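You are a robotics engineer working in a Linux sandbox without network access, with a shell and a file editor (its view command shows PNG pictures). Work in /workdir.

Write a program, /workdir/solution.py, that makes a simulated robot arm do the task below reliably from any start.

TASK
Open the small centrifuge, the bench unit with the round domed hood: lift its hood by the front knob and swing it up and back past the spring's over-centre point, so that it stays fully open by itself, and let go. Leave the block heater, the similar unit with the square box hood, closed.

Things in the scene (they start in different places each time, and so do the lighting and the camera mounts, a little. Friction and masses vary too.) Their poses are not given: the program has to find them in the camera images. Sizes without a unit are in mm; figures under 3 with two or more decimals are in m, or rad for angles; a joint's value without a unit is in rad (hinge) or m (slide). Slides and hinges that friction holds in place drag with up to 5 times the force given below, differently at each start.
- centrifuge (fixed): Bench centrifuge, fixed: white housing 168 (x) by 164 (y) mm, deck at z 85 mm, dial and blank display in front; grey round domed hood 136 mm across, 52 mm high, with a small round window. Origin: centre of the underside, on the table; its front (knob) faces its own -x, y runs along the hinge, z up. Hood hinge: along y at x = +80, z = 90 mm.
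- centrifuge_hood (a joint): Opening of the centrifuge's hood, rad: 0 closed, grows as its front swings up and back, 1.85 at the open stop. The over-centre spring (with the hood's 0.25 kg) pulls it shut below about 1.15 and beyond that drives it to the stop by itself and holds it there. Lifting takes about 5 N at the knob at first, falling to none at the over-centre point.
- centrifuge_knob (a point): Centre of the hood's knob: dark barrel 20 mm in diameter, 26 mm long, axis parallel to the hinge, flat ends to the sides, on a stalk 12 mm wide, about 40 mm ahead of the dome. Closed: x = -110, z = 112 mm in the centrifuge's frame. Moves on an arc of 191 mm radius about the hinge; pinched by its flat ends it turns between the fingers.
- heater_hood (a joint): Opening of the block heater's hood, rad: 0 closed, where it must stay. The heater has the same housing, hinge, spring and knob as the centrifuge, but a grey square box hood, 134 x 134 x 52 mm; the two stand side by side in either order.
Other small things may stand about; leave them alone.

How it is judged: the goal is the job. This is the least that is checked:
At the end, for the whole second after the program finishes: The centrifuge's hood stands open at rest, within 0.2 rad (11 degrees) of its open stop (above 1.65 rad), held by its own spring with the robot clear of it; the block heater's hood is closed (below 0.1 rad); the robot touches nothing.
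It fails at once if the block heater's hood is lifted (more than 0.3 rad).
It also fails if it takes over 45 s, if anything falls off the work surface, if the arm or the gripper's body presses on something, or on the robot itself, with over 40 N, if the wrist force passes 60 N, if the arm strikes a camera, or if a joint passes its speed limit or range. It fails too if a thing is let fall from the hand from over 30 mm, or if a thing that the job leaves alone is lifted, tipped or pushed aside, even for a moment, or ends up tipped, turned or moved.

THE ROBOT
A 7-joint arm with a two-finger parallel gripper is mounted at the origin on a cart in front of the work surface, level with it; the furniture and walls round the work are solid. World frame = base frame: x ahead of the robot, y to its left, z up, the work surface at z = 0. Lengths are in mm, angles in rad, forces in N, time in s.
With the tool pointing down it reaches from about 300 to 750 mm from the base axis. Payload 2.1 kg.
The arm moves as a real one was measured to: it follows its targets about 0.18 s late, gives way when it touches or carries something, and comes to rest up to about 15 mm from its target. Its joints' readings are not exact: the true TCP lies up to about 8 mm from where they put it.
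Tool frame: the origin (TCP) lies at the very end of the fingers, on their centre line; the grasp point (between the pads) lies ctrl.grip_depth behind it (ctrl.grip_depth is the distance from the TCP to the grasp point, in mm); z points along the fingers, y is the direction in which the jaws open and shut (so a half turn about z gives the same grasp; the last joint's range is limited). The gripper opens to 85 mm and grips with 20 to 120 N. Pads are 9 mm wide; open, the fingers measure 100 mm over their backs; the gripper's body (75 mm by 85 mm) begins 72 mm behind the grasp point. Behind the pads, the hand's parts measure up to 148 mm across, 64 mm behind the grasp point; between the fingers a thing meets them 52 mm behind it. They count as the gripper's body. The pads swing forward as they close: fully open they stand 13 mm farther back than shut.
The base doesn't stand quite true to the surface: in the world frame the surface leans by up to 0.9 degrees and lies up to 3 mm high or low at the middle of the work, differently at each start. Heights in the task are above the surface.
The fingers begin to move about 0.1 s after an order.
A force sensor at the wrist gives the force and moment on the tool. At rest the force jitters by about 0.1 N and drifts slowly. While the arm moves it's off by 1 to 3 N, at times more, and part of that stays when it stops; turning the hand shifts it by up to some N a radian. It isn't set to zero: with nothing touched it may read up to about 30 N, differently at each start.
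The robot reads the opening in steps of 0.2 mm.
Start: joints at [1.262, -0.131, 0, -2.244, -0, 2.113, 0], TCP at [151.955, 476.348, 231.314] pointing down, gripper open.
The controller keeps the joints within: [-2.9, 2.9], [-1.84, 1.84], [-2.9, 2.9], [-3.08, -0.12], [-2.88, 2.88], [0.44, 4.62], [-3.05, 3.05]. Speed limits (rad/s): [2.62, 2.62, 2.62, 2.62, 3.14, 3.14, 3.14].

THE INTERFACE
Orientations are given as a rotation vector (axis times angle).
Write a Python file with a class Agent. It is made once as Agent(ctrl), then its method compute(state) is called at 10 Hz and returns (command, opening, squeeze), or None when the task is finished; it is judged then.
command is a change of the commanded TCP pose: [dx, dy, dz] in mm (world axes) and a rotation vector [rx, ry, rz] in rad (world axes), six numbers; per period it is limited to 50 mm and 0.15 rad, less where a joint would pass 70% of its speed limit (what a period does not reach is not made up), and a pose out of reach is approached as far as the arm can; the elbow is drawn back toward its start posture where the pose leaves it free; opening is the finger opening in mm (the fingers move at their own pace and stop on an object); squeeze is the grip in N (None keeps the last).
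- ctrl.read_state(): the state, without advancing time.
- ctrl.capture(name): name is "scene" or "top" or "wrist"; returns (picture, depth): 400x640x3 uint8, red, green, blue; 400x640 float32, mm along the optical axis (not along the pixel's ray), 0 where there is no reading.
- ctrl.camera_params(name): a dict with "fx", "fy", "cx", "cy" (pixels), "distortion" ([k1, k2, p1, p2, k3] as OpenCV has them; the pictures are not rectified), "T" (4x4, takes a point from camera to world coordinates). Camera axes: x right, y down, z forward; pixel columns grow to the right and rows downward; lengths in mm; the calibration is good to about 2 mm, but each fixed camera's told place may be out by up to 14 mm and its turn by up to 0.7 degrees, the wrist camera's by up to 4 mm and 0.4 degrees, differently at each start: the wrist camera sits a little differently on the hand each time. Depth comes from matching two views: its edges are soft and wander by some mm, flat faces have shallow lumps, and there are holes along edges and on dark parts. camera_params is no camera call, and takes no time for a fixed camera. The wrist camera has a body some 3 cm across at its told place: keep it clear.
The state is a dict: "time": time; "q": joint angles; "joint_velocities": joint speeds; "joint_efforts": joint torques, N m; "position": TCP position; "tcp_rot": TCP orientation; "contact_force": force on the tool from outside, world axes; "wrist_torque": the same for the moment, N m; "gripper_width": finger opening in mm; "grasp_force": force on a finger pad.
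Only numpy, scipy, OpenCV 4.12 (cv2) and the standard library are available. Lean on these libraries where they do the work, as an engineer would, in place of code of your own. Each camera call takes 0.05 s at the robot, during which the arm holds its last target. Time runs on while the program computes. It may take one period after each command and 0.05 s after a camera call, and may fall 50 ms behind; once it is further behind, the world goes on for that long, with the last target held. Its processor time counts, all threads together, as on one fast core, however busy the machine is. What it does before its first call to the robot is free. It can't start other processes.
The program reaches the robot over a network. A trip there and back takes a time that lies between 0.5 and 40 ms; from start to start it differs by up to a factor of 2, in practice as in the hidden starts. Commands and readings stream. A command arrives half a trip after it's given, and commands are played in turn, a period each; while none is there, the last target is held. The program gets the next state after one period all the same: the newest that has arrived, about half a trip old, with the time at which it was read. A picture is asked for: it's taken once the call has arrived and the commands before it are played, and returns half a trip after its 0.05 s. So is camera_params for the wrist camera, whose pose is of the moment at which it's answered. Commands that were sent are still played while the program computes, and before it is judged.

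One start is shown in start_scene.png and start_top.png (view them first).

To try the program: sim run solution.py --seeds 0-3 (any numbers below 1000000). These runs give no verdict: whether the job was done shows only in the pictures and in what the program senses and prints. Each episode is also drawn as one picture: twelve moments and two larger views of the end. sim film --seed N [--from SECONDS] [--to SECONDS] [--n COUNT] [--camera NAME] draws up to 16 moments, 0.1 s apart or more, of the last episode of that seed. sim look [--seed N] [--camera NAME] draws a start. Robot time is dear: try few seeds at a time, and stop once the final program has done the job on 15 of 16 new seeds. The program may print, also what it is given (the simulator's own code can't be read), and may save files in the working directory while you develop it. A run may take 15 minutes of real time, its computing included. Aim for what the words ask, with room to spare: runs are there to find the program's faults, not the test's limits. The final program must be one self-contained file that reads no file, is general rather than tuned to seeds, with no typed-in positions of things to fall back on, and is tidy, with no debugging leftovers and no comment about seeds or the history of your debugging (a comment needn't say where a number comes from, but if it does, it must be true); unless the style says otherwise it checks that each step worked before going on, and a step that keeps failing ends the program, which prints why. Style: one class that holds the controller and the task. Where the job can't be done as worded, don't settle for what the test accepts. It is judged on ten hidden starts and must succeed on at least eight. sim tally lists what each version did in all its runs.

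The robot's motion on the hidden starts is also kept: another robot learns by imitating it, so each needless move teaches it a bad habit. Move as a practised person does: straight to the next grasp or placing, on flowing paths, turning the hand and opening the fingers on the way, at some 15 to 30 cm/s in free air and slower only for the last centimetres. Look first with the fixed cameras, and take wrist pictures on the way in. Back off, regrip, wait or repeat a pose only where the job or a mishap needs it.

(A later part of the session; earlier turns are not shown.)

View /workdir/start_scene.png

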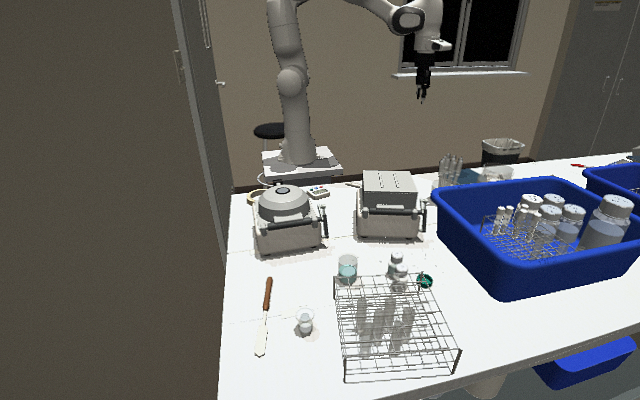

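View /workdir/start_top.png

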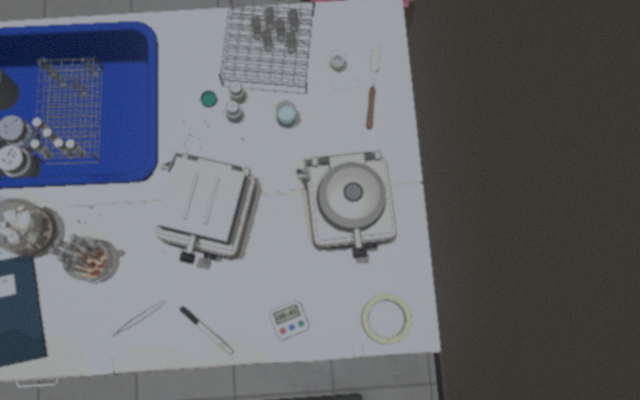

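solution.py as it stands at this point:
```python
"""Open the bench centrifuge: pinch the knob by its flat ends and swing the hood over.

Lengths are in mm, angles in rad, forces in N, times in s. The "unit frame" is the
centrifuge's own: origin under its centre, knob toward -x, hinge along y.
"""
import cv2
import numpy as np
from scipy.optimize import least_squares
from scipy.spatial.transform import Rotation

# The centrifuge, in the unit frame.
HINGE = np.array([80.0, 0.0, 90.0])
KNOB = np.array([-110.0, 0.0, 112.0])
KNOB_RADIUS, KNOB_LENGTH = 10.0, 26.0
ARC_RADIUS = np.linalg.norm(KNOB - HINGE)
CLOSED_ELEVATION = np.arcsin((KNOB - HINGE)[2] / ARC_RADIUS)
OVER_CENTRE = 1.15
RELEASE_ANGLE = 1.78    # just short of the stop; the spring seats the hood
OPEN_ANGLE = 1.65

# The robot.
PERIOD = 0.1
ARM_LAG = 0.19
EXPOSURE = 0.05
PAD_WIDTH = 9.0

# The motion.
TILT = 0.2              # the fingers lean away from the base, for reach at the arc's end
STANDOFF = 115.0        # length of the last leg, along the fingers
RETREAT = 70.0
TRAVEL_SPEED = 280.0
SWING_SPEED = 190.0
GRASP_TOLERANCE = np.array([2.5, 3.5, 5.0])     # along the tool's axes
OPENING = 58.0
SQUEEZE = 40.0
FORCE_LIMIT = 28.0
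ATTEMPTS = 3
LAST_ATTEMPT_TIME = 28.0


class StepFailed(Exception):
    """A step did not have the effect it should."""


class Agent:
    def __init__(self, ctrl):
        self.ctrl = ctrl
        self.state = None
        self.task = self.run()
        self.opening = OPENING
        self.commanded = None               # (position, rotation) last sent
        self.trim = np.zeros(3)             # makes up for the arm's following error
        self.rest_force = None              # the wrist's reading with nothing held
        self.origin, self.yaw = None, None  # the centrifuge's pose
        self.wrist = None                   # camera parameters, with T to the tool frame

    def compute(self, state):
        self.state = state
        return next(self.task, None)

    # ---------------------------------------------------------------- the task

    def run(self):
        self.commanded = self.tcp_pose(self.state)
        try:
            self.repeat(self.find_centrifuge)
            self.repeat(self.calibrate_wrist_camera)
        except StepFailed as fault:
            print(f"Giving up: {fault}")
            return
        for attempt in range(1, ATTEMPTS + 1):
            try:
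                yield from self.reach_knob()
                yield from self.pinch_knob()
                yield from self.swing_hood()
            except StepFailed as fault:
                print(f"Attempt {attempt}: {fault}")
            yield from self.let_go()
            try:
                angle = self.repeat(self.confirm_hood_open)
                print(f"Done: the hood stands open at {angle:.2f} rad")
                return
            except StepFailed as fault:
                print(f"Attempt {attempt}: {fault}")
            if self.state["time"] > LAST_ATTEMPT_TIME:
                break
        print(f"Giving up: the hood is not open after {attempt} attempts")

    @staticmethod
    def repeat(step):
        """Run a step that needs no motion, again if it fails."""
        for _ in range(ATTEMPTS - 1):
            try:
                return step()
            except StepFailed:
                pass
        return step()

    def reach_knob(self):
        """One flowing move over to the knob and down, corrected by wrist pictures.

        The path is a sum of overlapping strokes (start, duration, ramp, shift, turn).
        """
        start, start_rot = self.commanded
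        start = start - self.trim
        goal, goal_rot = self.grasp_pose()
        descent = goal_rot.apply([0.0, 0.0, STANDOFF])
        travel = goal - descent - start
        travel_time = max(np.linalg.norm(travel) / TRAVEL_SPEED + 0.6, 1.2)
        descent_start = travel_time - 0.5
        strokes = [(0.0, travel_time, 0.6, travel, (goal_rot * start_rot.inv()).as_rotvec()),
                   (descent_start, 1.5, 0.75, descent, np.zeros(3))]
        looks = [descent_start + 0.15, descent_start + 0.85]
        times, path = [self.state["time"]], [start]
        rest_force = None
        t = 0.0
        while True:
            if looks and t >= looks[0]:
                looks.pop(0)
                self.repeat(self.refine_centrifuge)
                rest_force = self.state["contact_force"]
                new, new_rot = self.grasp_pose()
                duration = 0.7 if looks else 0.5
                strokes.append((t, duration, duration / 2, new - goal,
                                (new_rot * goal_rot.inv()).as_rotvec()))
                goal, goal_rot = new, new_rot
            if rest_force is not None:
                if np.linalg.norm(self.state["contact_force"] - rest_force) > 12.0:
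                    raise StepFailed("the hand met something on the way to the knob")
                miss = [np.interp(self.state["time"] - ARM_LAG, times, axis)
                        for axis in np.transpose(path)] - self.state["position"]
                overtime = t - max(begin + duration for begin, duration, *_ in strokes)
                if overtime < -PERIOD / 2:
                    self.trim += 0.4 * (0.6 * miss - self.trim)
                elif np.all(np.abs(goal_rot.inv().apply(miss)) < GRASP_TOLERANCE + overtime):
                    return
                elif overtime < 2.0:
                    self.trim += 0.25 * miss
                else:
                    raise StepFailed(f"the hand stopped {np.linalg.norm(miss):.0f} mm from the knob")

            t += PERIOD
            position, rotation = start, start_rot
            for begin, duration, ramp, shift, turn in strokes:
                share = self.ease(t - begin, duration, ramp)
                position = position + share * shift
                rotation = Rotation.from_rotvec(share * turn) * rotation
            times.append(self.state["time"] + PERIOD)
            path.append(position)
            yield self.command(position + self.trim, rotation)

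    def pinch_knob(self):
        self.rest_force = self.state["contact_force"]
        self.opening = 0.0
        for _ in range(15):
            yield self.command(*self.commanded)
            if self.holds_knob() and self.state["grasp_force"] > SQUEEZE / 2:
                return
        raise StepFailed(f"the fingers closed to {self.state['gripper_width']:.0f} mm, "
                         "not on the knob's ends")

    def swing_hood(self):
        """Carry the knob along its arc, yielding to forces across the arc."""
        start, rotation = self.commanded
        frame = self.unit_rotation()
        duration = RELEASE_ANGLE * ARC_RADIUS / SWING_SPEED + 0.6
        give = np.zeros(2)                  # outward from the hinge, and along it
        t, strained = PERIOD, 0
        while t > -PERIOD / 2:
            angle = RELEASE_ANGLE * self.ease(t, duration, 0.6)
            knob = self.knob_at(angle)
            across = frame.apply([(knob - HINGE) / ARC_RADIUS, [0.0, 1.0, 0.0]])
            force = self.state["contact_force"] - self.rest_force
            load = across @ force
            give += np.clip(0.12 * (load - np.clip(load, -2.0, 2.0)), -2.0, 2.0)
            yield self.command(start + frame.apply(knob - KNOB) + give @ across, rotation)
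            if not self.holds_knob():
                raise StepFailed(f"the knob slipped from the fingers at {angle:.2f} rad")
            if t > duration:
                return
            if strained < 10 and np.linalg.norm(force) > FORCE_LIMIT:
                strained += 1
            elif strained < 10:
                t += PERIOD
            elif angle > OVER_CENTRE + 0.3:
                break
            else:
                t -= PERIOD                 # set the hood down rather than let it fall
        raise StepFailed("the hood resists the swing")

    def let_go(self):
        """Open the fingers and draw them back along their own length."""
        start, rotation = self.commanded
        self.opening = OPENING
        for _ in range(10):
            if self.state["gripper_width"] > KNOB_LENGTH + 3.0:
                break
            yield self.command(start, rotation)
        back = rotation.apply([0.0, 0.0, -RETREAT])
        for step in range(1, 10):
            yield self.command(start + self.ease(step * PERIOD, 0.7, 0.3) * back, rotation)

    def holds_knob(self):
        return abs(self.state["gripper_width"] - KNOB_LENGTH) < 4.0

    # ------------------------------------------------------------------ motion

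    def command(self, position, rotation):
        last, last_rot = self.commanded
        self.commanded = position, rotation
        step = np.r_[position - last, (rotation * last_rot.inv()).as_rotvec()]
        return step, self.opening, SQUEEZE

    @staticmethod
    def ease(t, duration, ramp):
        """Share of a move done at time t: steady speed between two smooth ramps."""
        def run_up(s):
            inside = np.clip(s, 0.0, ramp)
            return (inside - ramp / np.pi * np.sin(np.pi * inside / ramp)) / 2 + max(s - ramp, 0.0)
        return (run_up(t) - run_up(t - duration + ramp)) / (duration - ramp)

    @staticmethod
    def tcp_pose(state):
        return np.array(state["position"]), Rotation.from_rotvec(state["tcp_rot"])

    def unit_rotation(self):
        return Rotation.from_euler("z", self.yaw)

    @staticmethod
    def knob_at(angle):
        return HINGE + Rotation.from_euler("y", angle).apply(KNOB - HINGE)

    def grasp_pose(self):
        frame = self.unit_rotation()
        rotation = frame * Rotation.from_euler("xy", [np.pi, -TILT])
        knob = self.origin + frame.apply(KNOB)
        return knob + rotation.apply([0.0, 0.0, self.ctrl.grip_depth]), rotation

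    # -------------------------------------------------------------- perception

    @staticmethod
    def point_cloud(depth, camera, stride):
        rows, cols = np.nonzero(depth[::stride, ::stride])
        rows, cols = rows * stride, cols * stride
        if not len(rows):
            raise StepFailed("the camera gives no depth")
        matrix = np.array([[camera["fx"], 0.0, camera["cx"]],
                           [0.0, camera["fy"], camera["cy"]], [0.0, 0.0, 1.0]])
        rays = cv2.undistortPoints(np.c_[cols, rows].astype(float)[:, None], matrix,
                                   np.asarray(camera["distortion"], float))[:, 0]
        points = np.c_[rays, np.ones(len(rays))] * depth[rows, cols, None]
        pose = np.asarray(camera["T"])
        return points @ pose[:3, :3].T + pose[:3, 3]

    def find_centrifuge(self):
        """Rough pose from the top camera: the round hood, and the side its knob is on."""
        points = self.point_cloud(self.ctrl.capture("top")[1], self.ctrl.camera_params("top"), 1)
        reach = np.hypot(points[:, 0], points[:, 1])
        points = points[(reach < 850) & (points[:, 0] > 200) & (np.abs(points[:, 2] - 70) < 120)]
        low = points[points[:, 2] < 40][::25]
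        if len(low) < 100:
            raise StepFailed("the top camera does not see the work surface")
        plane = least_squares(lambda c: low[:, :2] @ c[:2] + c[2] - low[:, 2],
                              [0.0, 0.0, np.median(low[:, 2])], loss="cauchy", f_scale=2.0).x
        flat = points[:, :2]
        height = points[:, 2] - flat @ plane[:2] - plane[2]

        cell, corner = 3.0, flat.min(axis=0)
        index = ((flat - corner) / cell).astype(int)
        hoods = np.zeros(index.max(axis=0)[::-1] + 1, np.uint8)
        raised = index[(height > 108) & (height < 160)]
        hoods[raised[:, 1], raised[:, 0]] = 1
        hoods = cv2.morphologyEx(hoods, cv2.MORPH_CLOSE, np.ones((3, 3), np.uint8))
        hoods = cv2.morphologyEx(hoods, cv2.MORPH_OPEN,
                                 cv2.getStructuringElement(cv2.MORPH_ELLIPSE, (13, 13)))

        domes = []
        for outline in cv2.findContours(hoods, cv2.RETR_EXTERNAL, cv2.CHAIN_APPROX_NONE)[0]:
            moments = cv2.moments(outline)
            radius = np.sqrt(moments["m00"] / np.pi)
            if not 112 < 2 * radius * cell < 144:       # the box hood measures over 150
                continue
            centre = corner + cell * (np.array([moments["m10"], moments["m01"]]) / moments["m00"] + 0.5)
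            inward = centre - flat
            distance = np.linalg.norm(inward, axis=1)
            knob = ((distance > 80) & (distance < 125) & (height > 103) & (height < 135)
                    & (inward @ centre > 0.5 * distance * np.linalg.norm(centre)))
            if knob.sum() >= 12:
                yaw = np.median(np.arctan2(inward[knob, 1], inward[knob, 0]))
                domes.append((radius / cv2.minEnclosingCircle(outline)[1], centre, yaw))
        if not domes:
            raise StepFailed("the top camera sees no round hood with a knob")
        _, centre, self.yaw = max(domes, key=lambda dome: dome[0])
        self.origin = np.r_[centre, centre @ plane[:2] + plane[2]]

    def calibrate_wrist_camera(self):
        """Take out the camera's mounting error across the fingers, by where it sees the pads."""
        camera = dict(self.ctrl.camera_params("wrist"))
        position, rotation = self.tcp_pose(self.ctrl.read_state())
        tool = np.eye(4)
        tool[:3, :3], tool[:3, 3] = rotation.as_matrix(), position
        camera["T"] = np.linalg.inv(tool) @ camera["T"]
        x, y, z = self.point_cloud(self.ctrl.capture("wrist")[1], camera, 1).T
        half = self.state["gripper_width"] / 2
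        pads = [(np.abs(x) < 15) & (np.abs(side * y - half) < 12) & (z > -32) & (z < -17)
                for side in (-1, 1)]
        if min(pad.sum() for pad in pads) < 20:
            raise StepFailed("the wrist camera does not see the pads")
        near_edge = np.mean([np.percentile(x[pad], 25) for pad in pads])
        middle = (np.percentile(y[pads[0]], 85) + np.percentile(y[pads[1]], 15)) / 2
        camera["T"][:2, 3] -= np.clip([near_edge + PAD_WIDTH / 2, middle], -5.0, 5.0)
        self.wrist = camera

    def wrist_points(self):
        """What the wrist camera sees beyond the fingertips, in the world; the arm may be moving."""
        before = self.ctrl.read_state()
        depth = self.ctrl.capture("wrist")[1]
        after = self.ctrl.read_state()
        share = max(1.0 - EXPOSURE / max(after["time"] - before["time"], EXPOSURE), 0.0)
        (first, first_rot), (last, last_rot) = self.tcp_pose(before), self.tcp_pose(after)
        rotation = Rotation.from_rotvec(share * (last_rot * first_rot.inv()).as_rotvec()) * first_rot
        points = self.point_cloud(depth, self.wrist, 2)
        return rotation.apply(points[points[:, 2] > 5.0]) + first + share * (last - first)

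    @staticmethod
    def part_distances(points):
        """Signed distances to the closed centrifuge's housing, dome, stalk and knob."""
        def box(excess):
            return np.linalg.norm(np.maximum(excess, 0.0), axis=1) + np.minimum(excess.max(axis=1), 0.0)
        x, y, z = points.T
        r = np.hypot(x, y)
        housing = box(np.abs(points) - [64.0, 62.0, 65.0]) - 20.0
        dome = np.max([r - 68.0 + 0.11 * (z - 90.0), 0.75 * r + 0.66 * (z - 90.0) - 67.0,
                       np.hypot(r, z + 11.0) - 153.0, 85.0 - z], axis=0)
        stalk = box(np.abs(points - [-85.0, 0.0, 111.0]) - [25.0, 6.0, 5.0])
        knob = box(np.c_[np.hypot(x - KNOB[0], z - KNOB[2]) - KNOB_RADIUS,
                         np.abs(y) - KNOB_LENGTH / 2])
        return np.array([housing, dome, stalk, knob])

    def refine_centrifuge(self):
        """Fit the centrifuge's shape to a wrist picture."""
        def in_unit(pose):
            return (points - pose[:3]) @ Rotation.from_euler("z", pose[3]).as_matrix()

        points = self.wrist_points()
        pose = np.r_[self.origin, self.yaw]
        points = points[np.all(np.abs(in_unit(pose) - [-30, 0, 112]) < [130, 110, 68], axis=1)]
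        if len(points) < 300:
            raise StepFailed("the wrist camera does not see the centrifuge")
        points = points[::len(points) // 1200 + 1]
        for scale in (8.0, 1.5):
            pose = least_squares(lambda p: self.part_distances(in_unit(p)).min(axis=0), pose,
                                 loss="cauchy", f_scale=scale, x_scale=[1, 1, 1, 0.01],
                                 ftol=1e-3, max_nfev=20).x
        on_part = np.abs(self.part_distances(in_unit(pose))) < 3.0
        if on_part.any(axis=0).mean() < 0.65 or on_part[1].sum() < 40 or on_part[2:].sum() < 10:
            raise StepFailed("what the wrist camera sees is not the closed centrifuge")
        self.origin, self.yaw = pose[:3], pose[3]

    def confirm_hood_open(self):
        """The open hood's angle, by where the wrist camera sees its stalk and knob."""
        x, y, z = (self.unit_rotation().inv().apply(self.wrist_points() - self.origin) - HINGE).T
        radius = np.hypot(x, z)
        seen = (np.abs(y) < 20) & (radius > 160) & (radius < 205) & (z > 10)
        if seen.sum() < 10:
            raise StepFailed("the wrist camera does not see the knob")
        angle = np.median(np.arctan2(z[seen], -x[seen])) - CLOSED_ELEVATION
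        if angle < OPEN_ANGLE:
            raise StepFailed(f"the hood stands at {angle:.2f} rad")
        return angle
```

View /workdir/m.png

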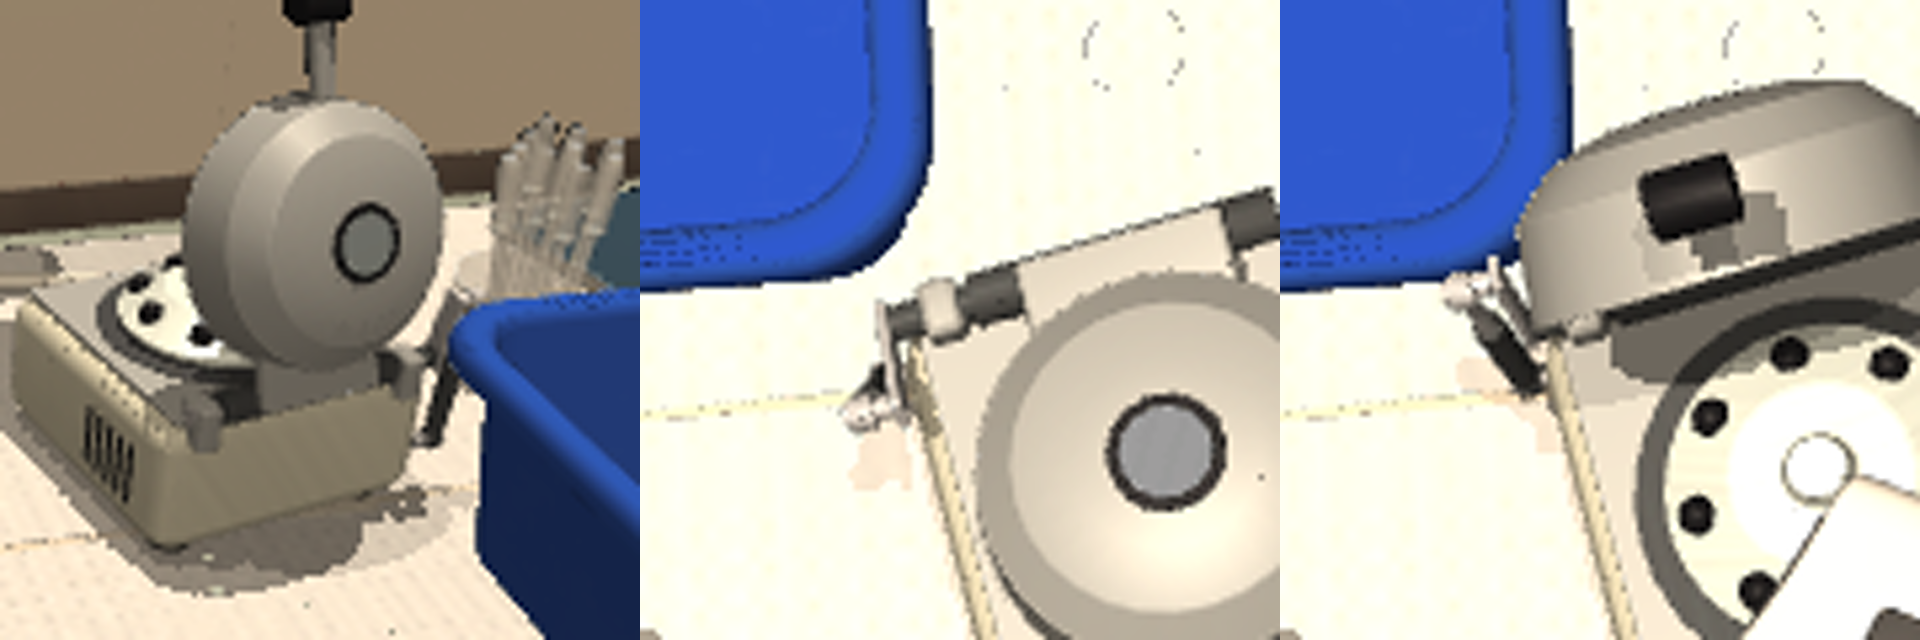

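```bash
cd /workdir; python3 - <<'E'
s=open('solution.py').read()
def rep(a,b):
    global s
    assert s.count(a)==1,a
    s=s.replace(a,b)
def cut(a,b,new):
    global s
    i=s.index(a);j=s.index(b,i) if b else len(s)
    s=s[:i]+new+s[j:]
cut("    def swing_hood","    def let_go",'''    def swing_hood(self):
        """Swing the hood open; if it resists, ease off where it is safe to let go."""
        arc_origin = self.commanded[0] - self.unit_rotation().apply(KNOB)
        give = np.zeros(2)                  # outward from the hinge, and along it
        for angle in self.sweep(0.0, RELEASE_ANGLE):
            force = self.state["contact_force"] - self.rest_force
            resistance = -force @ self.arc_axes(angle)[2]
            if resistance > RESISTANCE_LIMIT or np.linalg.norm(force) > FORCE_LIMIT:
                break
            yield from self.carry_knob(angle, arc_origin, give)
        else:
            return
        position, rotation = self.tcp_pose(self.state)
        reached = self.hood_angles(position - rotation.apply([0.0, 0.0, self.ctrl.grip_depth]))
        if reached > OVER_CENTRE + 0.1:     # the spring holds it up
            angles = [reached - 0.03] * 5
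        else:                               # set it down rather than let it fall
            angles = self.sweep(reached, 0.0)
        for angle in angles:
            yield from self.carry_knob(angle, arc_origin, give)
        raise StepFailed(f"the hood resists the swing at {reached:.2f} rad")

    def carry_knob(self, angle, arc_origin, give):
        """One period along the knob's arc; `give` is updated to yield to forces across it."""
        across = self.arc_axes(angle)[:2]
        load = across @ (self.state["contact_force"] - self.rest_force)
        give += np.clip(0.12 * (load - np.clip(load, -2.0, 2.0)), -2.0, 2.0)
        knob = HINGE + Rotation.from_euler("y", angle).apply(KNOB - HINGE)
        yield self.command(arc_origin + self.unit_rotation().apply(knob) + give @ across,
                           self.commanded[1])
        if not self.holds_knob():
            raise StepFailed(f"the knob slipped from the fingers at {angle:.2f} rad")

''')
cut("    @staticmethod\n    def knob_at","    def grasp_pose",'''    def sweep(self, first, last):
        """Hood angles for a smooth swing, one per period."""
        duration = max(abs(last - first) * ARC_RADIUS / SWING_SPEED, 0.6) + 0.6
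        return [first + (last - first) * self.ease(t, duration, 0.6)
                for t in np.arange(PERIOD, duration + PERIOD, PERIOD)]

    def arc_axes(self, angle):
        """World directions at the knob: out from the hinge, along the hinge, opening."""
        hood = self.unit_rotation() * Rotation.from_euler("y", angle + CLOSED_ELEVATION)
        return hood.apply(np.diag([-1.0, 1.0, 1.0]))

    def from_hinge(self, points):
        return self.unit_rotation().inv().apply(points - self.origin) - HINGE

    def hood_angles(self, points):
        """The hood's angle at which its knob would lie toward each world point."""
        x, _, z = self.from_hinge(points).T
        return np.arctan2(z, -x) - CLOSED_ELEVATION

''')
cut("    def confirm_hood_open",None,'''    def measure_hood(self):
        """The hood's angle, by where the wrist camera sees its stalk and knob."""
        points = self.wrist_points()
        x, y, z = self.from_hinge(points).T
        radius = np.hypot(x, z)
        seen = (np.abs(y) < 20) & (radius > 160) & (radius < 205) & (z > 10)
        if seen.sum() < 10:
            raise StepFailed("the wrist camera does not see the knob")
        return np.median(self.hood_angles(points[seen]))
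''')
cut("            try:\n                angle = self.repeat(self.confirm","            if self.state[\"time\"] > LAST",'''            try:
                angle = self.repeat(self.measure_hood)
            except StepFailed as fault:
                print(f"Attempt {attempt}: {fault}")
            else:
                if angle > OPEN_ANGLE:
                    print(f"Done: the hood stands open at {angle:.2f} rad")
                    return
                if angle > SHUT_ANGLE:
                    print(f"Giving up: something holds the hood at {angle:.2f} rad, short of its stop")
                    return
''')
rep("OPEN_ANGLE = 1.65","OPEN_ANGLE = 1.75       # a hood seen beyond this is at its stop\nSHUT_ANGLE = 0.2        # a hood seen below this is shut")
rep("FORCE_LIMIT = 28.0","RESISTANCE_LIMIT = 16.0  # against the swing; a free hood takes about half of this\nFORCE_LIMIT = 30.0")
rep("PAD_WIDTH = 9.0","PAD_WIDTH = 9.0\nMAX_STEP = 40.0         # per period, within the controller's limit")
rep("        self.commanded = position, rotation\n        step = np.r_[position - last, (rotation * last_rot.inv()).as_rotvec()]\n        return step, self.opening, SQUEEZE",
"        shift = position - last\n        shift *= MAX_STEP / max(np.linalg.norm(shift), MAX_STEP)\n        self.commanded = last + shift, rotation\n        return np.r_[shift, (rotation * last_rot.inv()).as_rotvec()], self.opening, SQUEEZE")
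rep('''        if on_part.any(axis=0).mean() < 0.65 or on_part[1].sum() < 40 or on_part[2:].sum() < 10:''','''        if on_part.any(axis=0).mean() < 0.7 or on_part[1].sum() < 40:''')
open('solution.py','w').write(s)
E
cat > st.py <<'E'
import solution as S,glob,pickle,numpy as np
from scipy.spatial.transform import Rotation as R
rng=np.random.default_rng(0)
for f in sorted(glob.glob('old/r*')):
    P,o,y,pose=pickle.load(open(f,'rb'));a=S.Agent(None);a.wrist_points=lambda:P;E=[];fail=0
    for i in range(25):
        a.origin=pose[:3]+rng.uniform(-1,1,3)*[30,35,22];a.yaw=pose[3]+rng.uniform(-.1,.1)
        try:a.refine_centrifuge();E.append(np.linalg.norm(a.origin+a.unit_rotation().apply(S.KNOB)-pose[:3]-R.from_euler('z',pose[3]).apply(S.KNOB)))
        except S.StepFailed:fail+=1
    print(f,'rejected',fail,'max err',np.round(max(E),1) if E else None)
E
python3 st.py
(cat solution.py; sed s/VERB/0/ dbg_tail.py) > dbg.py; sim run dbg.py --seeds 8
```

```text
old/r533_-144_285.pkl rejected 1 max err 0.9
old/r538_-149_363.pkl rejected 3 max err 155.6
old/r556_-117_285.pkl rejected 0 max err 0.5
old/r556_160_217.pkl rejected 2 max err 0.5
old/r559_-126_363.pkl rejected 2 max err 220.0
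old/r564_166_295.pkl rejected 4 max err 154.8
old/r564_167_1000.pkl rejected 25 max err None
old/r564_167_1241.pkl rejected 25 max err None
old/r573_134_211.pkl rejected 0 max err 153.6
old/r581_133_289.pkl rejected 1 max err 0.4
old/r591_-122_376.pkl rejected 2 max err 0.6
old/r602_-108_298.pkl rejected 0 max err 155.2
old/r606_132_212.pkl rejected 0 max err 219.7
old/r615_123_290.pkl rejected 1 max err 0.5
seed 8: ran (8.97 s)
  peaks (forces smoothed over 0.04 s; joint_speed as a share of its limit): {'wrist_N': 25.87, 'joint_speed': 0.29}
  printed:
    cam [-0.4 -1.6 -0. ]
    refine [564.8 166.2   4. ] yaw 0.193 dknob [ 8.4  4.1 -0.6] dyaw 0.015
    refine [564.2 167.6   2.1] yaw 0.188 dknob [-0.7  2.  -1.9] dyaw -0.005
    Attempt 1: the hood resists the swing at 1.32 rad
    Giving up: something holds the hood at 1.26 rad, short of its stop
    maxF rad,lat,tan [13.7  7.5 25.2] end a 1.31 R 189.0 y -0.5 w 24.8 {'reach_knob': 32, 'pinch_knob': 4, 'swing_hood': 25, 'let_go': 11}
seed 8 drawn, picture: /workdir/pics/film_29_8.png
1 run
```

```bash
cd /workdir; python3 - <<'E'
s=open('solution.py').read()
i=s.index('        def in_unit(pose):');j=s.index('    def measure_hood')
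s=s[:i]+'''        def in_unit(change):
            turn = Rotation.from_euler("z", self.yaw + change[3]).as_matrix()
            return (points - self.origin - change[:3]) @ turn

        points = self.wrist_points()
        change = np.zeros(4)                # of origin and yaw
        points = points[np.all(np.abs(in_unit(change) - [-30, 0, 112]) < [130, 110, 68], axis=1)]
        if len(points) < 300:
            raise StepFailed("the wrist camera does not see the centrifuge")
        points = points[::len(points) // 1200 + 1]
        for scale in (10.0, 1.5):
            change = least_squares(lambda c: self.part_distances(in_unit(c)).min(axis=0), change,
                                   loss="cauchy", f_scale=scale, x_scale=FIT_RANGE / 8,
                                   ftol=1e-3, max_nfev=20).x
        on_part = np.abs(self.part_distances(in_unit(change))) < 3.0
        if (np.any(np.abs(change) > FIT_RANGE) or on_part.any(axis=0).mean() < 0.7
                or on_part[1].sum() < 40):
            raise StepFailed("what the wrist camera sees is not the closed centrifuge")
        self.origin, self.yaw = self.origin + change[:3], self.yaw + change[3]

'''+s[j:]
s=s.replace("PAD_WIDTH = 9.0\n","PAD_WIDTH = 9.0\nFIT_RANGE = np.array([60.0, 60.0, 40.0, 0.3])   # how far a wrist picture may move the pose\n")
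open('solution.py','w').write(s)
E
sed -i 's/range(25)/range(60)/' st.py; time python3 st.py
```

```text
old/r533_-144_285.pkl rejected 0 max err 0.9
old/r538_-149_363.pkl rejected 0 max err 0.7
old/r556_-117_285.pkl rejected 0 max err 0.6
old/r556_160_217.pkl rejected 0 max err 0.6
old/r559_-126_363.pkl rejected 0 max err 0.4
old/r564_166_295.pkl rejected 0 max err 0.5
old/r564_167_1000.pkl rejected 60 max err None
old/r564_167_1241.pkl rejected 60 max err None
old/r573_134_211.pkl rejected 0 max err 0.9
old/r581_133_289.pkl rejected 0 max err 0.5
old/r591_-122_376.pkl rejected 0 max err 0.7
old/r602_-108_298.pkl rejected 0 max err 0.6
old/r606_132_212.pkl rejected 0 max err 0.8
old/r615_123_290.pkl rejected 0 max err 0.6

real	0m27.271s
user	0m27.121s
sys	0m0.724s
```

```bash
cd /workdir; sed -n 1,225p solution.py; sim run solution.py --seeds 100-107
```

```text
"""Open the bench centrifuge: pinch the knob by its flat ends and swing the hood over.

Lengths are in mm, angles in rad, forces in N, times in s. The "unit frame" is the
centrifuge's own: origin under its centre, knob toward -x, hinge along y.
"""
import cv2
import numpy as np
from scipy.optimize import least_squares
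from scipy.spatial.transform import Rotation

# The centrifuge, in the unit frame.
HINGE = np.array([80.0, 0.0, 90.0])
KNOB = np.array([-110.0, 0.0, 112.0])
KNOB_RADIUS, KNOB_LENGTH = 10.0, 26.0
ARC_RADIUS = np.linalg.norm(KNOB - HINGE)
CLOSED_ELEVATION = np.arcsin((KNOB - HINGE)[2] / ARC_RADIUS)
OVER_CENTRE = 1.15
RELEASE_ANGLE = 1.78    # just short of the stop; the spring seats the hood
OPEN_ANGLE = 1.75       # a hood seen beyond this is at its stop
SHUT_ANGLE = 0.2        # a hood seen below this is shut

# The robot.
PERIOD = 0.1
ARM_LAG = 0.19
EXPOSURE = 0.05
PAD_WIDTH = 9.0
FIT_RANGE = np.array([60.0, 60.0, 40.0, 0.3])   # how far a wrist picture may move the pose
MAX_STEP = 40.0         # per period, within the controller's limit

# The motion.
TILT = 0.2              # the fingers lean away from the base, for reach at the arc's end
STANDOFF = 115.0        # length of the last leg, along the fingers
RETREAT = 70.0
TRAVEL_SPEED = 280.0
SWING_SPEED = 190.0
GRASP_TOLERANCE = np.array([2.5, 3.5, 5.0])     # along the tool's axes
OPENING = 58.0
SQUEEZE = 40.0
RESISTANCE_LIMIT = 16.0  # against the swing; a free hood takes about half of this
FORCE_LIMIT = 30.0
ATTEMPTS = 3
LAST_ATTEMPT_TIME = 28.0


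class StepFailed(Exception):
    """A step did not have the effect it should."""


class Agent:
    def __init__(self, ctrl):
        self.ctrl = ctrl
        self.state = None
        self.task = self.run()
        self.opening = OPENING
        self.commanded = None               # (position, rotation) last sent
        self.trim = np.zeros(3)             # makes up for the arm's following error
        self.rest_force = None              # the wrist's reading with nothing held
        self.origin, self.yaw = None, None  # the centrifuge's pose
        self.wrist = None                   # camera parameters, with T to the tool frame

    def compute(self, state):
        self.state = state
        return next(self.task, None)

    # ---------------------------------------------------------------- the task

    def run(self):
        self.commanded = self.tcp_pose(self.state)
        try:
            self.repeat(self.find_centrifuge)
            self.repeat(self.calibrate_wrist_camera)
        except StepFailed as fault:
            print(f"Giving up: {fault}")
            return
        for attempt in range(1, ATTEMPTS + 1):
            try:
                yield from self.reach_knob()
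                yield from self.pinch_knob()
                yield from self.swing_hood()
            except StepFailed as fault:
                print(f"Attempt {attempt}: {fault}")
            yield from self.let_go()
            try:
                angle = self.repeat(self.measure_hood)
            except StepFailed as fault:
                print(f"Attempt {attempt}: {fault}")
            else:
                if angle > OPEN_ANGLE:
                    print(f"Done: the hood stands open at {angle:.2f} rad")
                    return
                if angle > SHUT_ANGLE:
                    print(f"Giving up: something holds the hood at {angle:.2f} rad, short of its stop")
                    return
            if self.state["time"] > LAST_ATTEMPT_TIME:
                break
        print(f"Giving up: the hood is not open after {attempt} attempts")

    @staticmethod
    def repeat(step):
        """Run a step that needs no motion, again if it fails."""
        for _ in range(ATTEMPTS - 1):
            try:
                return step()
            except StepFailed:
                pass
        return step()

    def reach_knob(self):
        """One flowing move over to the knob and down, corrected by wrist pictures.

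        The path is a sum of overlapping strokes (start, duration, ramp, shift, turn).
        """
        start, start_rot = self.commanded
        start = start - self.trim
        goal, goal_rot = self.grasp_pose()
        descent = goal_rot.apply([0.0, 0.0, STANDOFF])
        travel = goal - descent - start
        travel_time = max(np.linalg.norm(travel) / TRAVEL_SPEED + 0.6, 1.2)
        descent_start = travel_time - 0.5
        strokes = [(0.0, travel_time, 0.6, travel, (goal_rot * start_rot.inv()).as_rotvec()),
                   (descent_start, 1.5, 0.75, descent, np.zeros(3))]
        looks = [descent_start + 0.15, descent_start + 0.85]
        times, path = [self.state["time"]], [start]
        rest_force = None
        t = 0.0
        while True:
            if looks and t >= looks[0]:
                looks.pop(0)
                self.repeat(self.refine_centrifuge)
                rest_force = self.state["contact_force"]
                new, new_rot = self.grasp_pose()
                duration = 0.7 if looks else 0.5
                strokes.append((t, duration, duration / 2, new - goal,
                                (new_rot * goal_rot.inv()).as_rotvec()))
                goal, goal_rot = new, new_rot
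            if rest_force is not None:
                if np.linalg.norm(self.state["contact_force"] - rest_force) > 12.0:
                    raise StepFailed("the hand met something on the way to the knob")
                miss = [np.interp(self.state["time"] - ARM_LAG, times, axis)
                        for axis in np.transpose(path)] - self.state["position"]
                overtime = t - max(begin + duration for begin, duration, *_ in strokes)
                if overtime < -PERIOD / 2:
                    self.trim += 0.4 * (0.6 * miss - self.trim)
                elif np.all(np.abs(goal_rot.inv().apply(miss)) < GRASP_TOLERANCE + overtime):
                    return
                elif overtime < 2.0:
                    self.trim += 0.25 * miss
                else:
                    raise StepFailed(f"the hand stopped {np.linalg.norm(miss):.0f} mm from the knob")

            t += PERIOD
            position, rotation = start, start_rot
            for begin, duration, ramp, shift, turn in strokes:
                share = self.ease(t - begin, duration, ramp)
                position = position + share * shift
                rotation = Rotation.from_rotvec(share * turn) * rotation
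            times.append(self.state["time"] + PERIOD)
            path.append(position)
            yield self.command(position + self.trim, rotation)

    def pinch_knob(self):
        self.rest_force = self.state["contact_force"]
        self.opening = 0.0
        for _ in range(15):
            yield self.command(*self.commanded)
            if self.holds_knob() and self.state["grasp_force"] > SQUEEZE / 2:
                return
        raise StepFailed(f"the fingers closed to {self.state['gripper_width']:.0f} mm, "
                         "not on the knob's ends")

    def swing_hood(self):
        """Swing the hood open; if it resists, ease off where it is safe to let go."""
        arc_origin = self.commanded[0] - self.unit_rotation().apply(KNOB)
        give = np.zeros(2)                  # outward from the hinge, and along it
        for angle in self.sweep(0.0, RELEASE_ANGLE):
            force = self.state["contact_force"] - self.rest_force
            resistance = -force @ self.arc_axes(angle)[2]
            if resistance > RESISTANCE_LIMIT or np.linalg.norm(force) > FORCE_LIMIT:
                break
            yield from self.carry_knob(angle, arc_origin, give)
        else:
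            return
        position, rotation = self.tcp_pose(self.state)
        reached = self.hood_angles(position - rotation.apply([0.0, 0.0, self.ctrl.grip_depth]))
        if reached > OVER_CENTRE + 0.1:     # the spring holds it up
            angles = [reached - 0.03] * 5
        else:                               # set it down rather than let it fall
            angles = self.sweep(reached, 0.0)
        for angle in angles:
            yield from self.carry_knob(angle, arc_origin, give)
        raise StepFailed(f"the hood resists the swing at {reached:.2f} rad")

    def carry_knob(self, angle, arc_origin, give):
        """One period along the knob's arc; `give` is updated to yield to forces across it."""
        across = self.arc_axes(angle)[:2]
        load = across @ (self.state["contact_force"] - self.rest_force)
        give += np.clip(0.12 * (load - np.clip(load, -2.0, 2.0)), -2.0, 2.0)
        knob = HINGE + Rotation.from_euler("y", angle).apply(KNOB - HINGE)
        yield self.command(arc_origin + self.unit_rotation().apply(knob) + give @ across,
                           self.commanded[1])
        if not self.holds_knob():
            raise StepFailed(f"the knob slipped from the fingers at {angle:.2f} rad")

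    def let_go(self):
        """Open the fingers and draw them back along their own length."""
        start, rotation = self.commanded
        self.opening = OPENING
        for _ in range(10):
            if self.state["gripper_width"] > KNOB_LENGTH + 3.0:
                break
            yield self.command(start, rotation)
        back = rotation.apply([0.0, 0.0, -RETREAT])
        for step in range(1, 10):
            yield self.command(start + self.ease(step * PERIOD, 0.7, 0.3) * back, rotation)

    def holds_knob(self):
        return abs(self.state["gripper_width"] - KNOB_LENGTH) < 4.0

    # ------------------------------------------------------------------ motion

    def command(self, position, rotation):
        last, last_rot = self.commanded
        shift = position - last
        shift *= MAX_STEP / max(np.linalg.norm(shift), MAX_STEP)
        self.commanded = last + shift, rotation
seed 100: ran (9.18 s, 0.05 s of it while the program computed)
  peaks (forces smoothed over 0.04 s; joint_speed as a share of its limit): {'wrist_N': 8.79, 'joint_speed': 0.28}
  printed:
    Done: the hood stands open at 1.84 rad
seed 101: ran (9.69 s, 0.06 s of it while the program computed)
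  peaks (forces smoothed over 0.04 s; joint_speed as a share of its limit): {'wrist_N': 13.77, 'joint_speed': 0.27}
  printed:
    Done: the hood stands open at 1.80 rad
seed 102: ran (8.77 s)
  peaks (forces smoothed over 0.04 s; joint_speed as a share of its limit): {'wrist_N': 7.92, 'joint_speed': 0.26}
  printed:
    Done: the hood stands open at 1.83 rad
seed 103: ran (10.27 s, 0.07 s of it while the program computed)
  peaks (forces smoothed over 0.04 s; joint_speed as a share of its limit): {'wrist_N': 14.31, 'joint_speed': 0.29}
  printed:
    Done: the hood stands open at 1.81 rad
seed 104: ran (9.1 s, 0.06 s of it while the program computed)
  peaks (forces smoothed over 0.04 s; joint_speed as a share of its limit): {'wrist_N': 8.65, 'joint_speed': 0.29}
  printed:
    Done: the hood stands open at 1.83 rad
seed 105: ran (23.06 s)
  peaks (forces smoothed over 0.04 s; joint_speed as a share of its limit): {'wrist_N': 26.15, 'joint_speed': 0.22}
  printed:
    Attempt 1: the hood resists the swing at 0.74 rad
    Attempt 2: the hood resists the swing at 0.74 rad
    Attempt 3: the hood resists the swing at 0.73 rad
    Giving up: the hood is not open after 3 attempts
seed 106: ran (10.1 s)
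  peaks (forces smoothed over 0.04 s; joint_speed as a share of its limit): {'wrist_N': 14.25, 'joint_speed': 0.34}
  printed:
    Done: the hood stands open at 1.80 rad
seed 107: ran (9.27 s, 0.05 s of it while the program computed)
  peaks (forces smoothed over 0.04 s; joint_speed as a share of its limit): {'wrist_N': 19.61, 'joint_speed': 0.31}
  printed:
    Attempt 1: the hood resists the swing at 1.31 rad
    Giving up: something holds the hood at 1.26 rad, short of its stop
seed 100 drawn, picture: /workdir/pics/film_37_100.png
seed 101 drawn, picture: /workdir/pics/film_37_101.png
seed 102 drawn, picture: /workdir/pics/film_37_102.png
seed 103 drawn, picture: /workdir/pics/film_37_103.png
seed 104 drawn, picture: /workdir/pics/film_37_104.png
seed 105 drawn, picture: /workdir/pics/film_37_105.png
seed 106 drawn, picture: /workdir/pics/film_37_106.png
seed 107 drawn, picture: /workdir/pics/film_37_107.png
8 run
```

View /workdir/pics/film_37_105.png

View /workdir/pics/film_37_107.png

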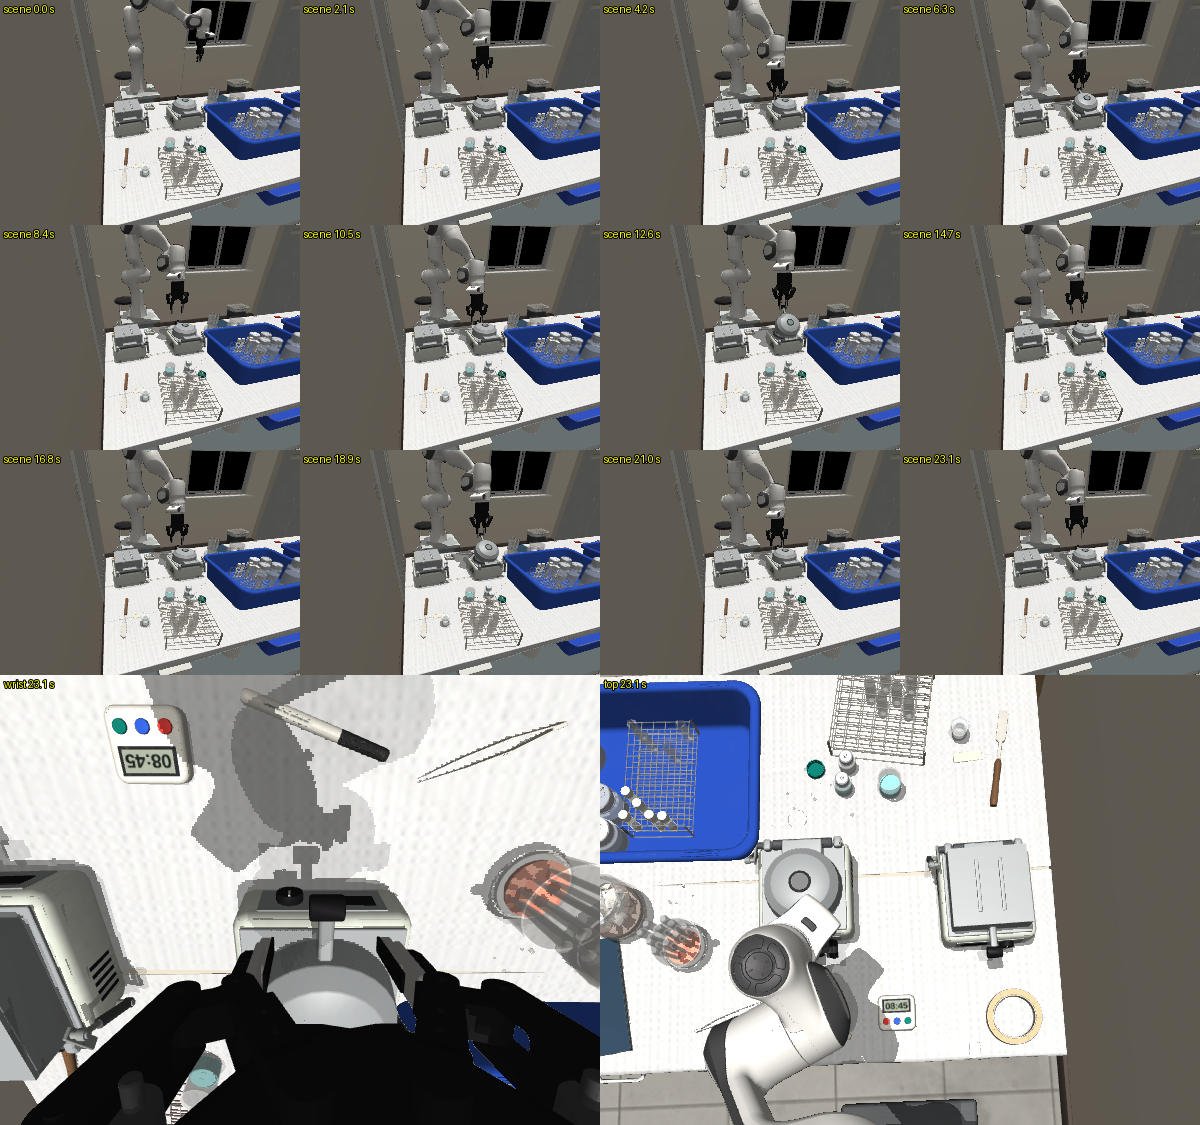

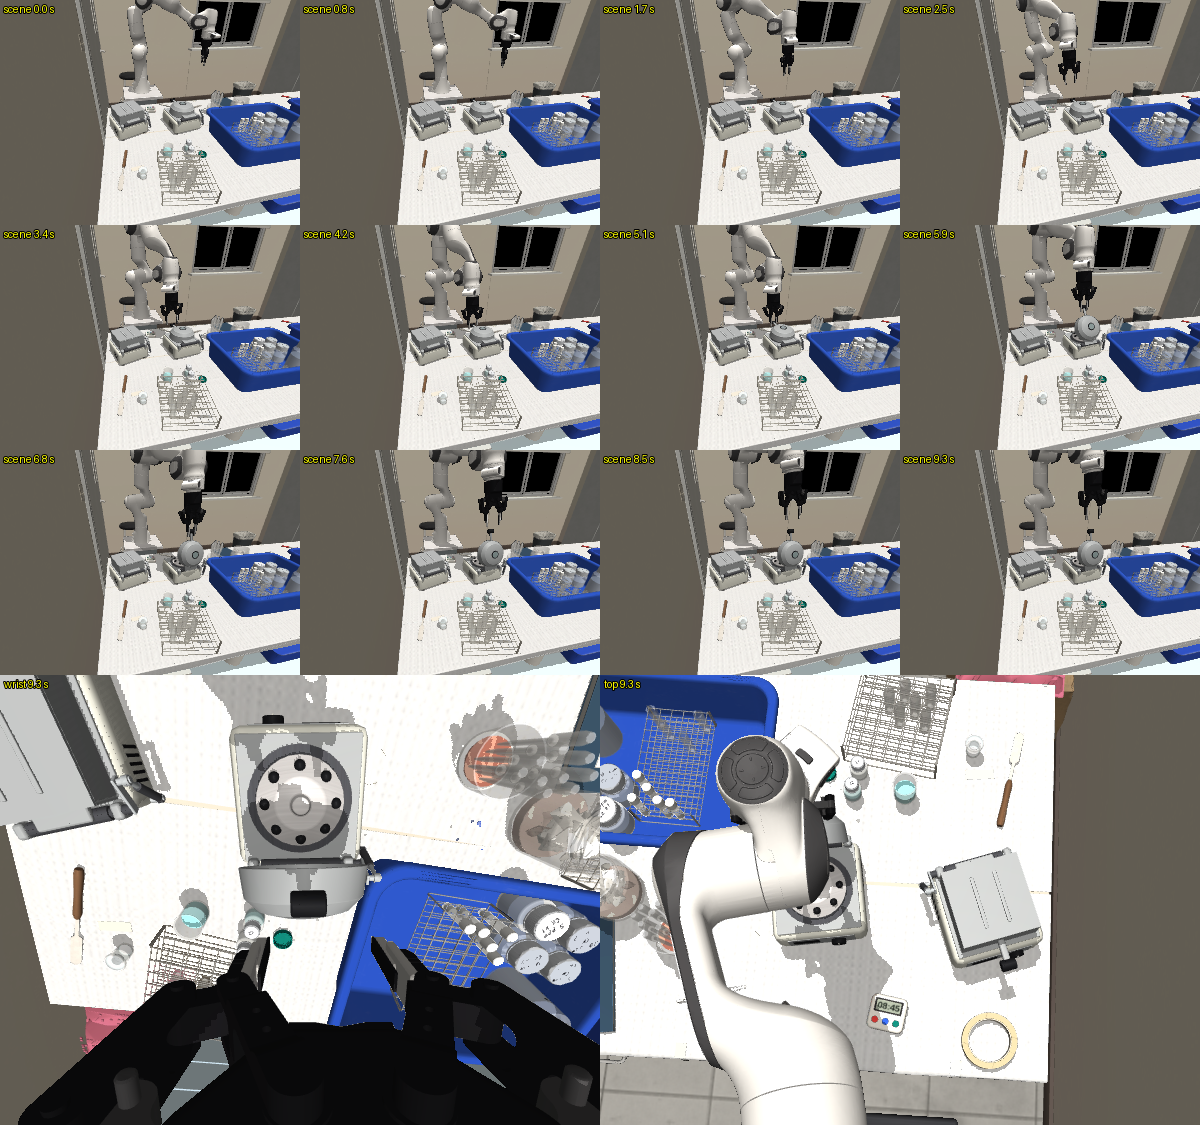

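```bash
cd /workdir; (sed 's/^RELEASE_ANGLE = 1.78/RELEASE_ANGLE = 1.25/' solution.py; sed s/VERB/0/ dbg_tail.py) > ctl.py; sim run ctl.py --seeds 102
(sed 's/^ATTEMPTS = 3/ATTEMPTS = 1/' solution.py; sed s/VERB/0/ dbg_tail.py; cat <<'E'
_B=Agent
class Agent(_B):
    n=0
    def carry_knob(s,a,o,g):
        f=s.state['contact_force']-s.rest_force
        p,r=s.tcp_pose(s.state);act=s.hood_angles(p-r.apply([0,0,18.7]))
        if np.linalg.norm(f)>8: print('cmd %.2f act %.2f'%(a,act),s.arc_axes(act)@f)
        if a<getattr(s,'la',0) and not s.n:
            s.n=1;import pickle
            im,d=s.ctrl.capture('wrist');sc=s.ctrl.capture('scene')[0]
            pickle.dump((im,sc,s.wrist_points(),s.origin,s.yaw,act),open(f'/workdir/old/b{int(act*100)}.pkl','wb'))
        s.la=a
        yield from _B.carry_knob(s,a,o,g)
E
) > dbg2.py; sim run dbg2.py --seeds 105; sim run dbg2.py --seeds 107
cat > v3.py <<'E'
exec(open('v.py').read().split('for f in')[0])
for f in sorted(glob.glob('old/b*')):
    im,sc,P,o,y,a=pickle.load(open(f,'rb'));U=R.from_euler('z',-y).apply(P-o);Q=U[(U[:,2]>60)&(U[:,2]<200)]
    col=cv2.applyColorMap(np.clip((Q[:,2]-60)*2.2,0,255).astype(np.uint8)[:,None],cv2.COLORMAP_TURBO)[:,0]
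    rows.append(np.hstack([cv2.dilate(255-plot(-Q[:,1],Q[:,0],(-180,20),(-10,190),3,255-col),np.ones((2,2))),cv2.resize(sc[160:260,350:450,::-1],(600,600),interpolation=cv2.INTER_CUBIC),cv2.resize(im[120:320,320:520,::-1],(600,600),interpolation=cv2.INTER_CUBIC)]))
cv2.imwrite('m.png',np.vstack(rows))
E
python3 v3.py
```

View /workdir/m.png

```text
seed 102: ran (8.32 s, 0.06 s of it while the program computed)
  peaks (forces smoothed over 0.04 s; joint_speed as a share of its limit): {'wrist_N': 7.91, 'joint_speed': 0.22}
  printed:
    cam [ 2.3 -0.7 -0. ]
    refine [551.5 147.    0.2] yaw -0.145 dknob [-3.3 -7.5 -9.9] dyaw -0.032
    refine [550.3 147.4  -0.3] yaw -0.147 dknob [-1.2  0.6 -0.5] dyaw -0.002
    Giving up: something holds the hood at 1.17 rad, short of its stop
    maxF rad,lat,tan [5.9 1.8 7.8] end a 1.12 R 187.1 y -3.5 w 24.8 {'reach_knob': 31, 'pinch_knob': 4, 'swing_hood': 19, 'let_go': 11}
seed 102 drawn, picture: /workdir/pics/film_38_102.png
1 run
seed 105: ran (9.57 s, 0.06 s of it while the program computed)
  peaks (forces smoothed over 0.04 s; joint_speed as a share of its limit): {'wrist_N': 29.82, 'joint_speed': 0.24}
  printed:
    cam [ 1.4  3.1 -0. ]
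    refine [589.4 167.2   7.8] yaw 0.002 dknob [ -6.6 -22.3   3.9] dyaw 0.025
    refine [588.6 167.4   5.4] yaw -0.005 dknob [-0.8  1.  -2.3] dyaw -0.007
    cmd 0.00 act -0.02 [12.9  8.8  6.9]
    cmd 0.99 act 0.57 [-8.3  4.8 -7.2]
    cmd 1.09 act 0.67 [-4.6  3.8 -6.4]
    cmd 1.19 act 0.73 [  1.8   1.1 -15. ]
    cmd 0.74 act 0.74 [  6.4  -1.2 -20.4]
    cmd 0.72 act 0.77 [ 12.   -2.8 -25.2]
    cmd 0.69 act 0.76 [ 14.6  -4.  -16.4]
    cmd 0.62 act 0.74 [ 9.9 -4.  -6.8]
    Attempt 1: the hood resists the swing at 0.74 rad
    Giving up: the hood is not open after 1 attempts
    maxF rad,lat,tan [14.6  8.8 25.2] end a 0.03 R 190.5 y 1.4 w 24.8 {'reach_knob': 31, 'pinch_knob': 4, 'swing_hood': 29, 'let_go': 11}
seed 105 drawn, picture: /workdir/pics/film_39_105.png
1 run
seed 107: ran (9.5 s, 0.05 s of it while the program computed)
  peaks (forces smoothed over 0.04 s; joint_speed as a share of its limit): {'wrist_N': 24.11, 'joint_speed': 0.31}
  printed:
    cam [ 0.7  0.7 -0. ]
    refine [589.8 139.2   1.3] yaw 0.155 dknob [ 8.6 11.1  5. ] dyaw -0.029
    refine [589.4 141.6  -1. ] yaw 0.151 dknob [-0.5  2.8 -2.3] dyaw -0.003
    cmd 0.00 act 0.01 [ 7.4 14.8  3.4]
    cmd 1.28 act 1.31 [  9.2   0.6 -14.1]
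    cmd 1.28 act 1.34 [  8.9  -0.7 -21.6]
    cmd 1.28 act 1.34 [  6.4  -2.6 -13.6]
    Attempt 1: the hood resists the swing at 1.31 rad
    Giving up: something holds the hood at 1.25 rad, short of its stop
    maxF rad,lat,tan [ 9.2 14.8 21.6] end a 1.31 R 189.2 y 0.5 w 24.8 {'reach_knob': 36, 'pinch_knob': 4, 'swing_hood': 24, 'let_go': 11}
seed 107 drawn, picture: /workdir/pics/film_40_107.png
1 run
```

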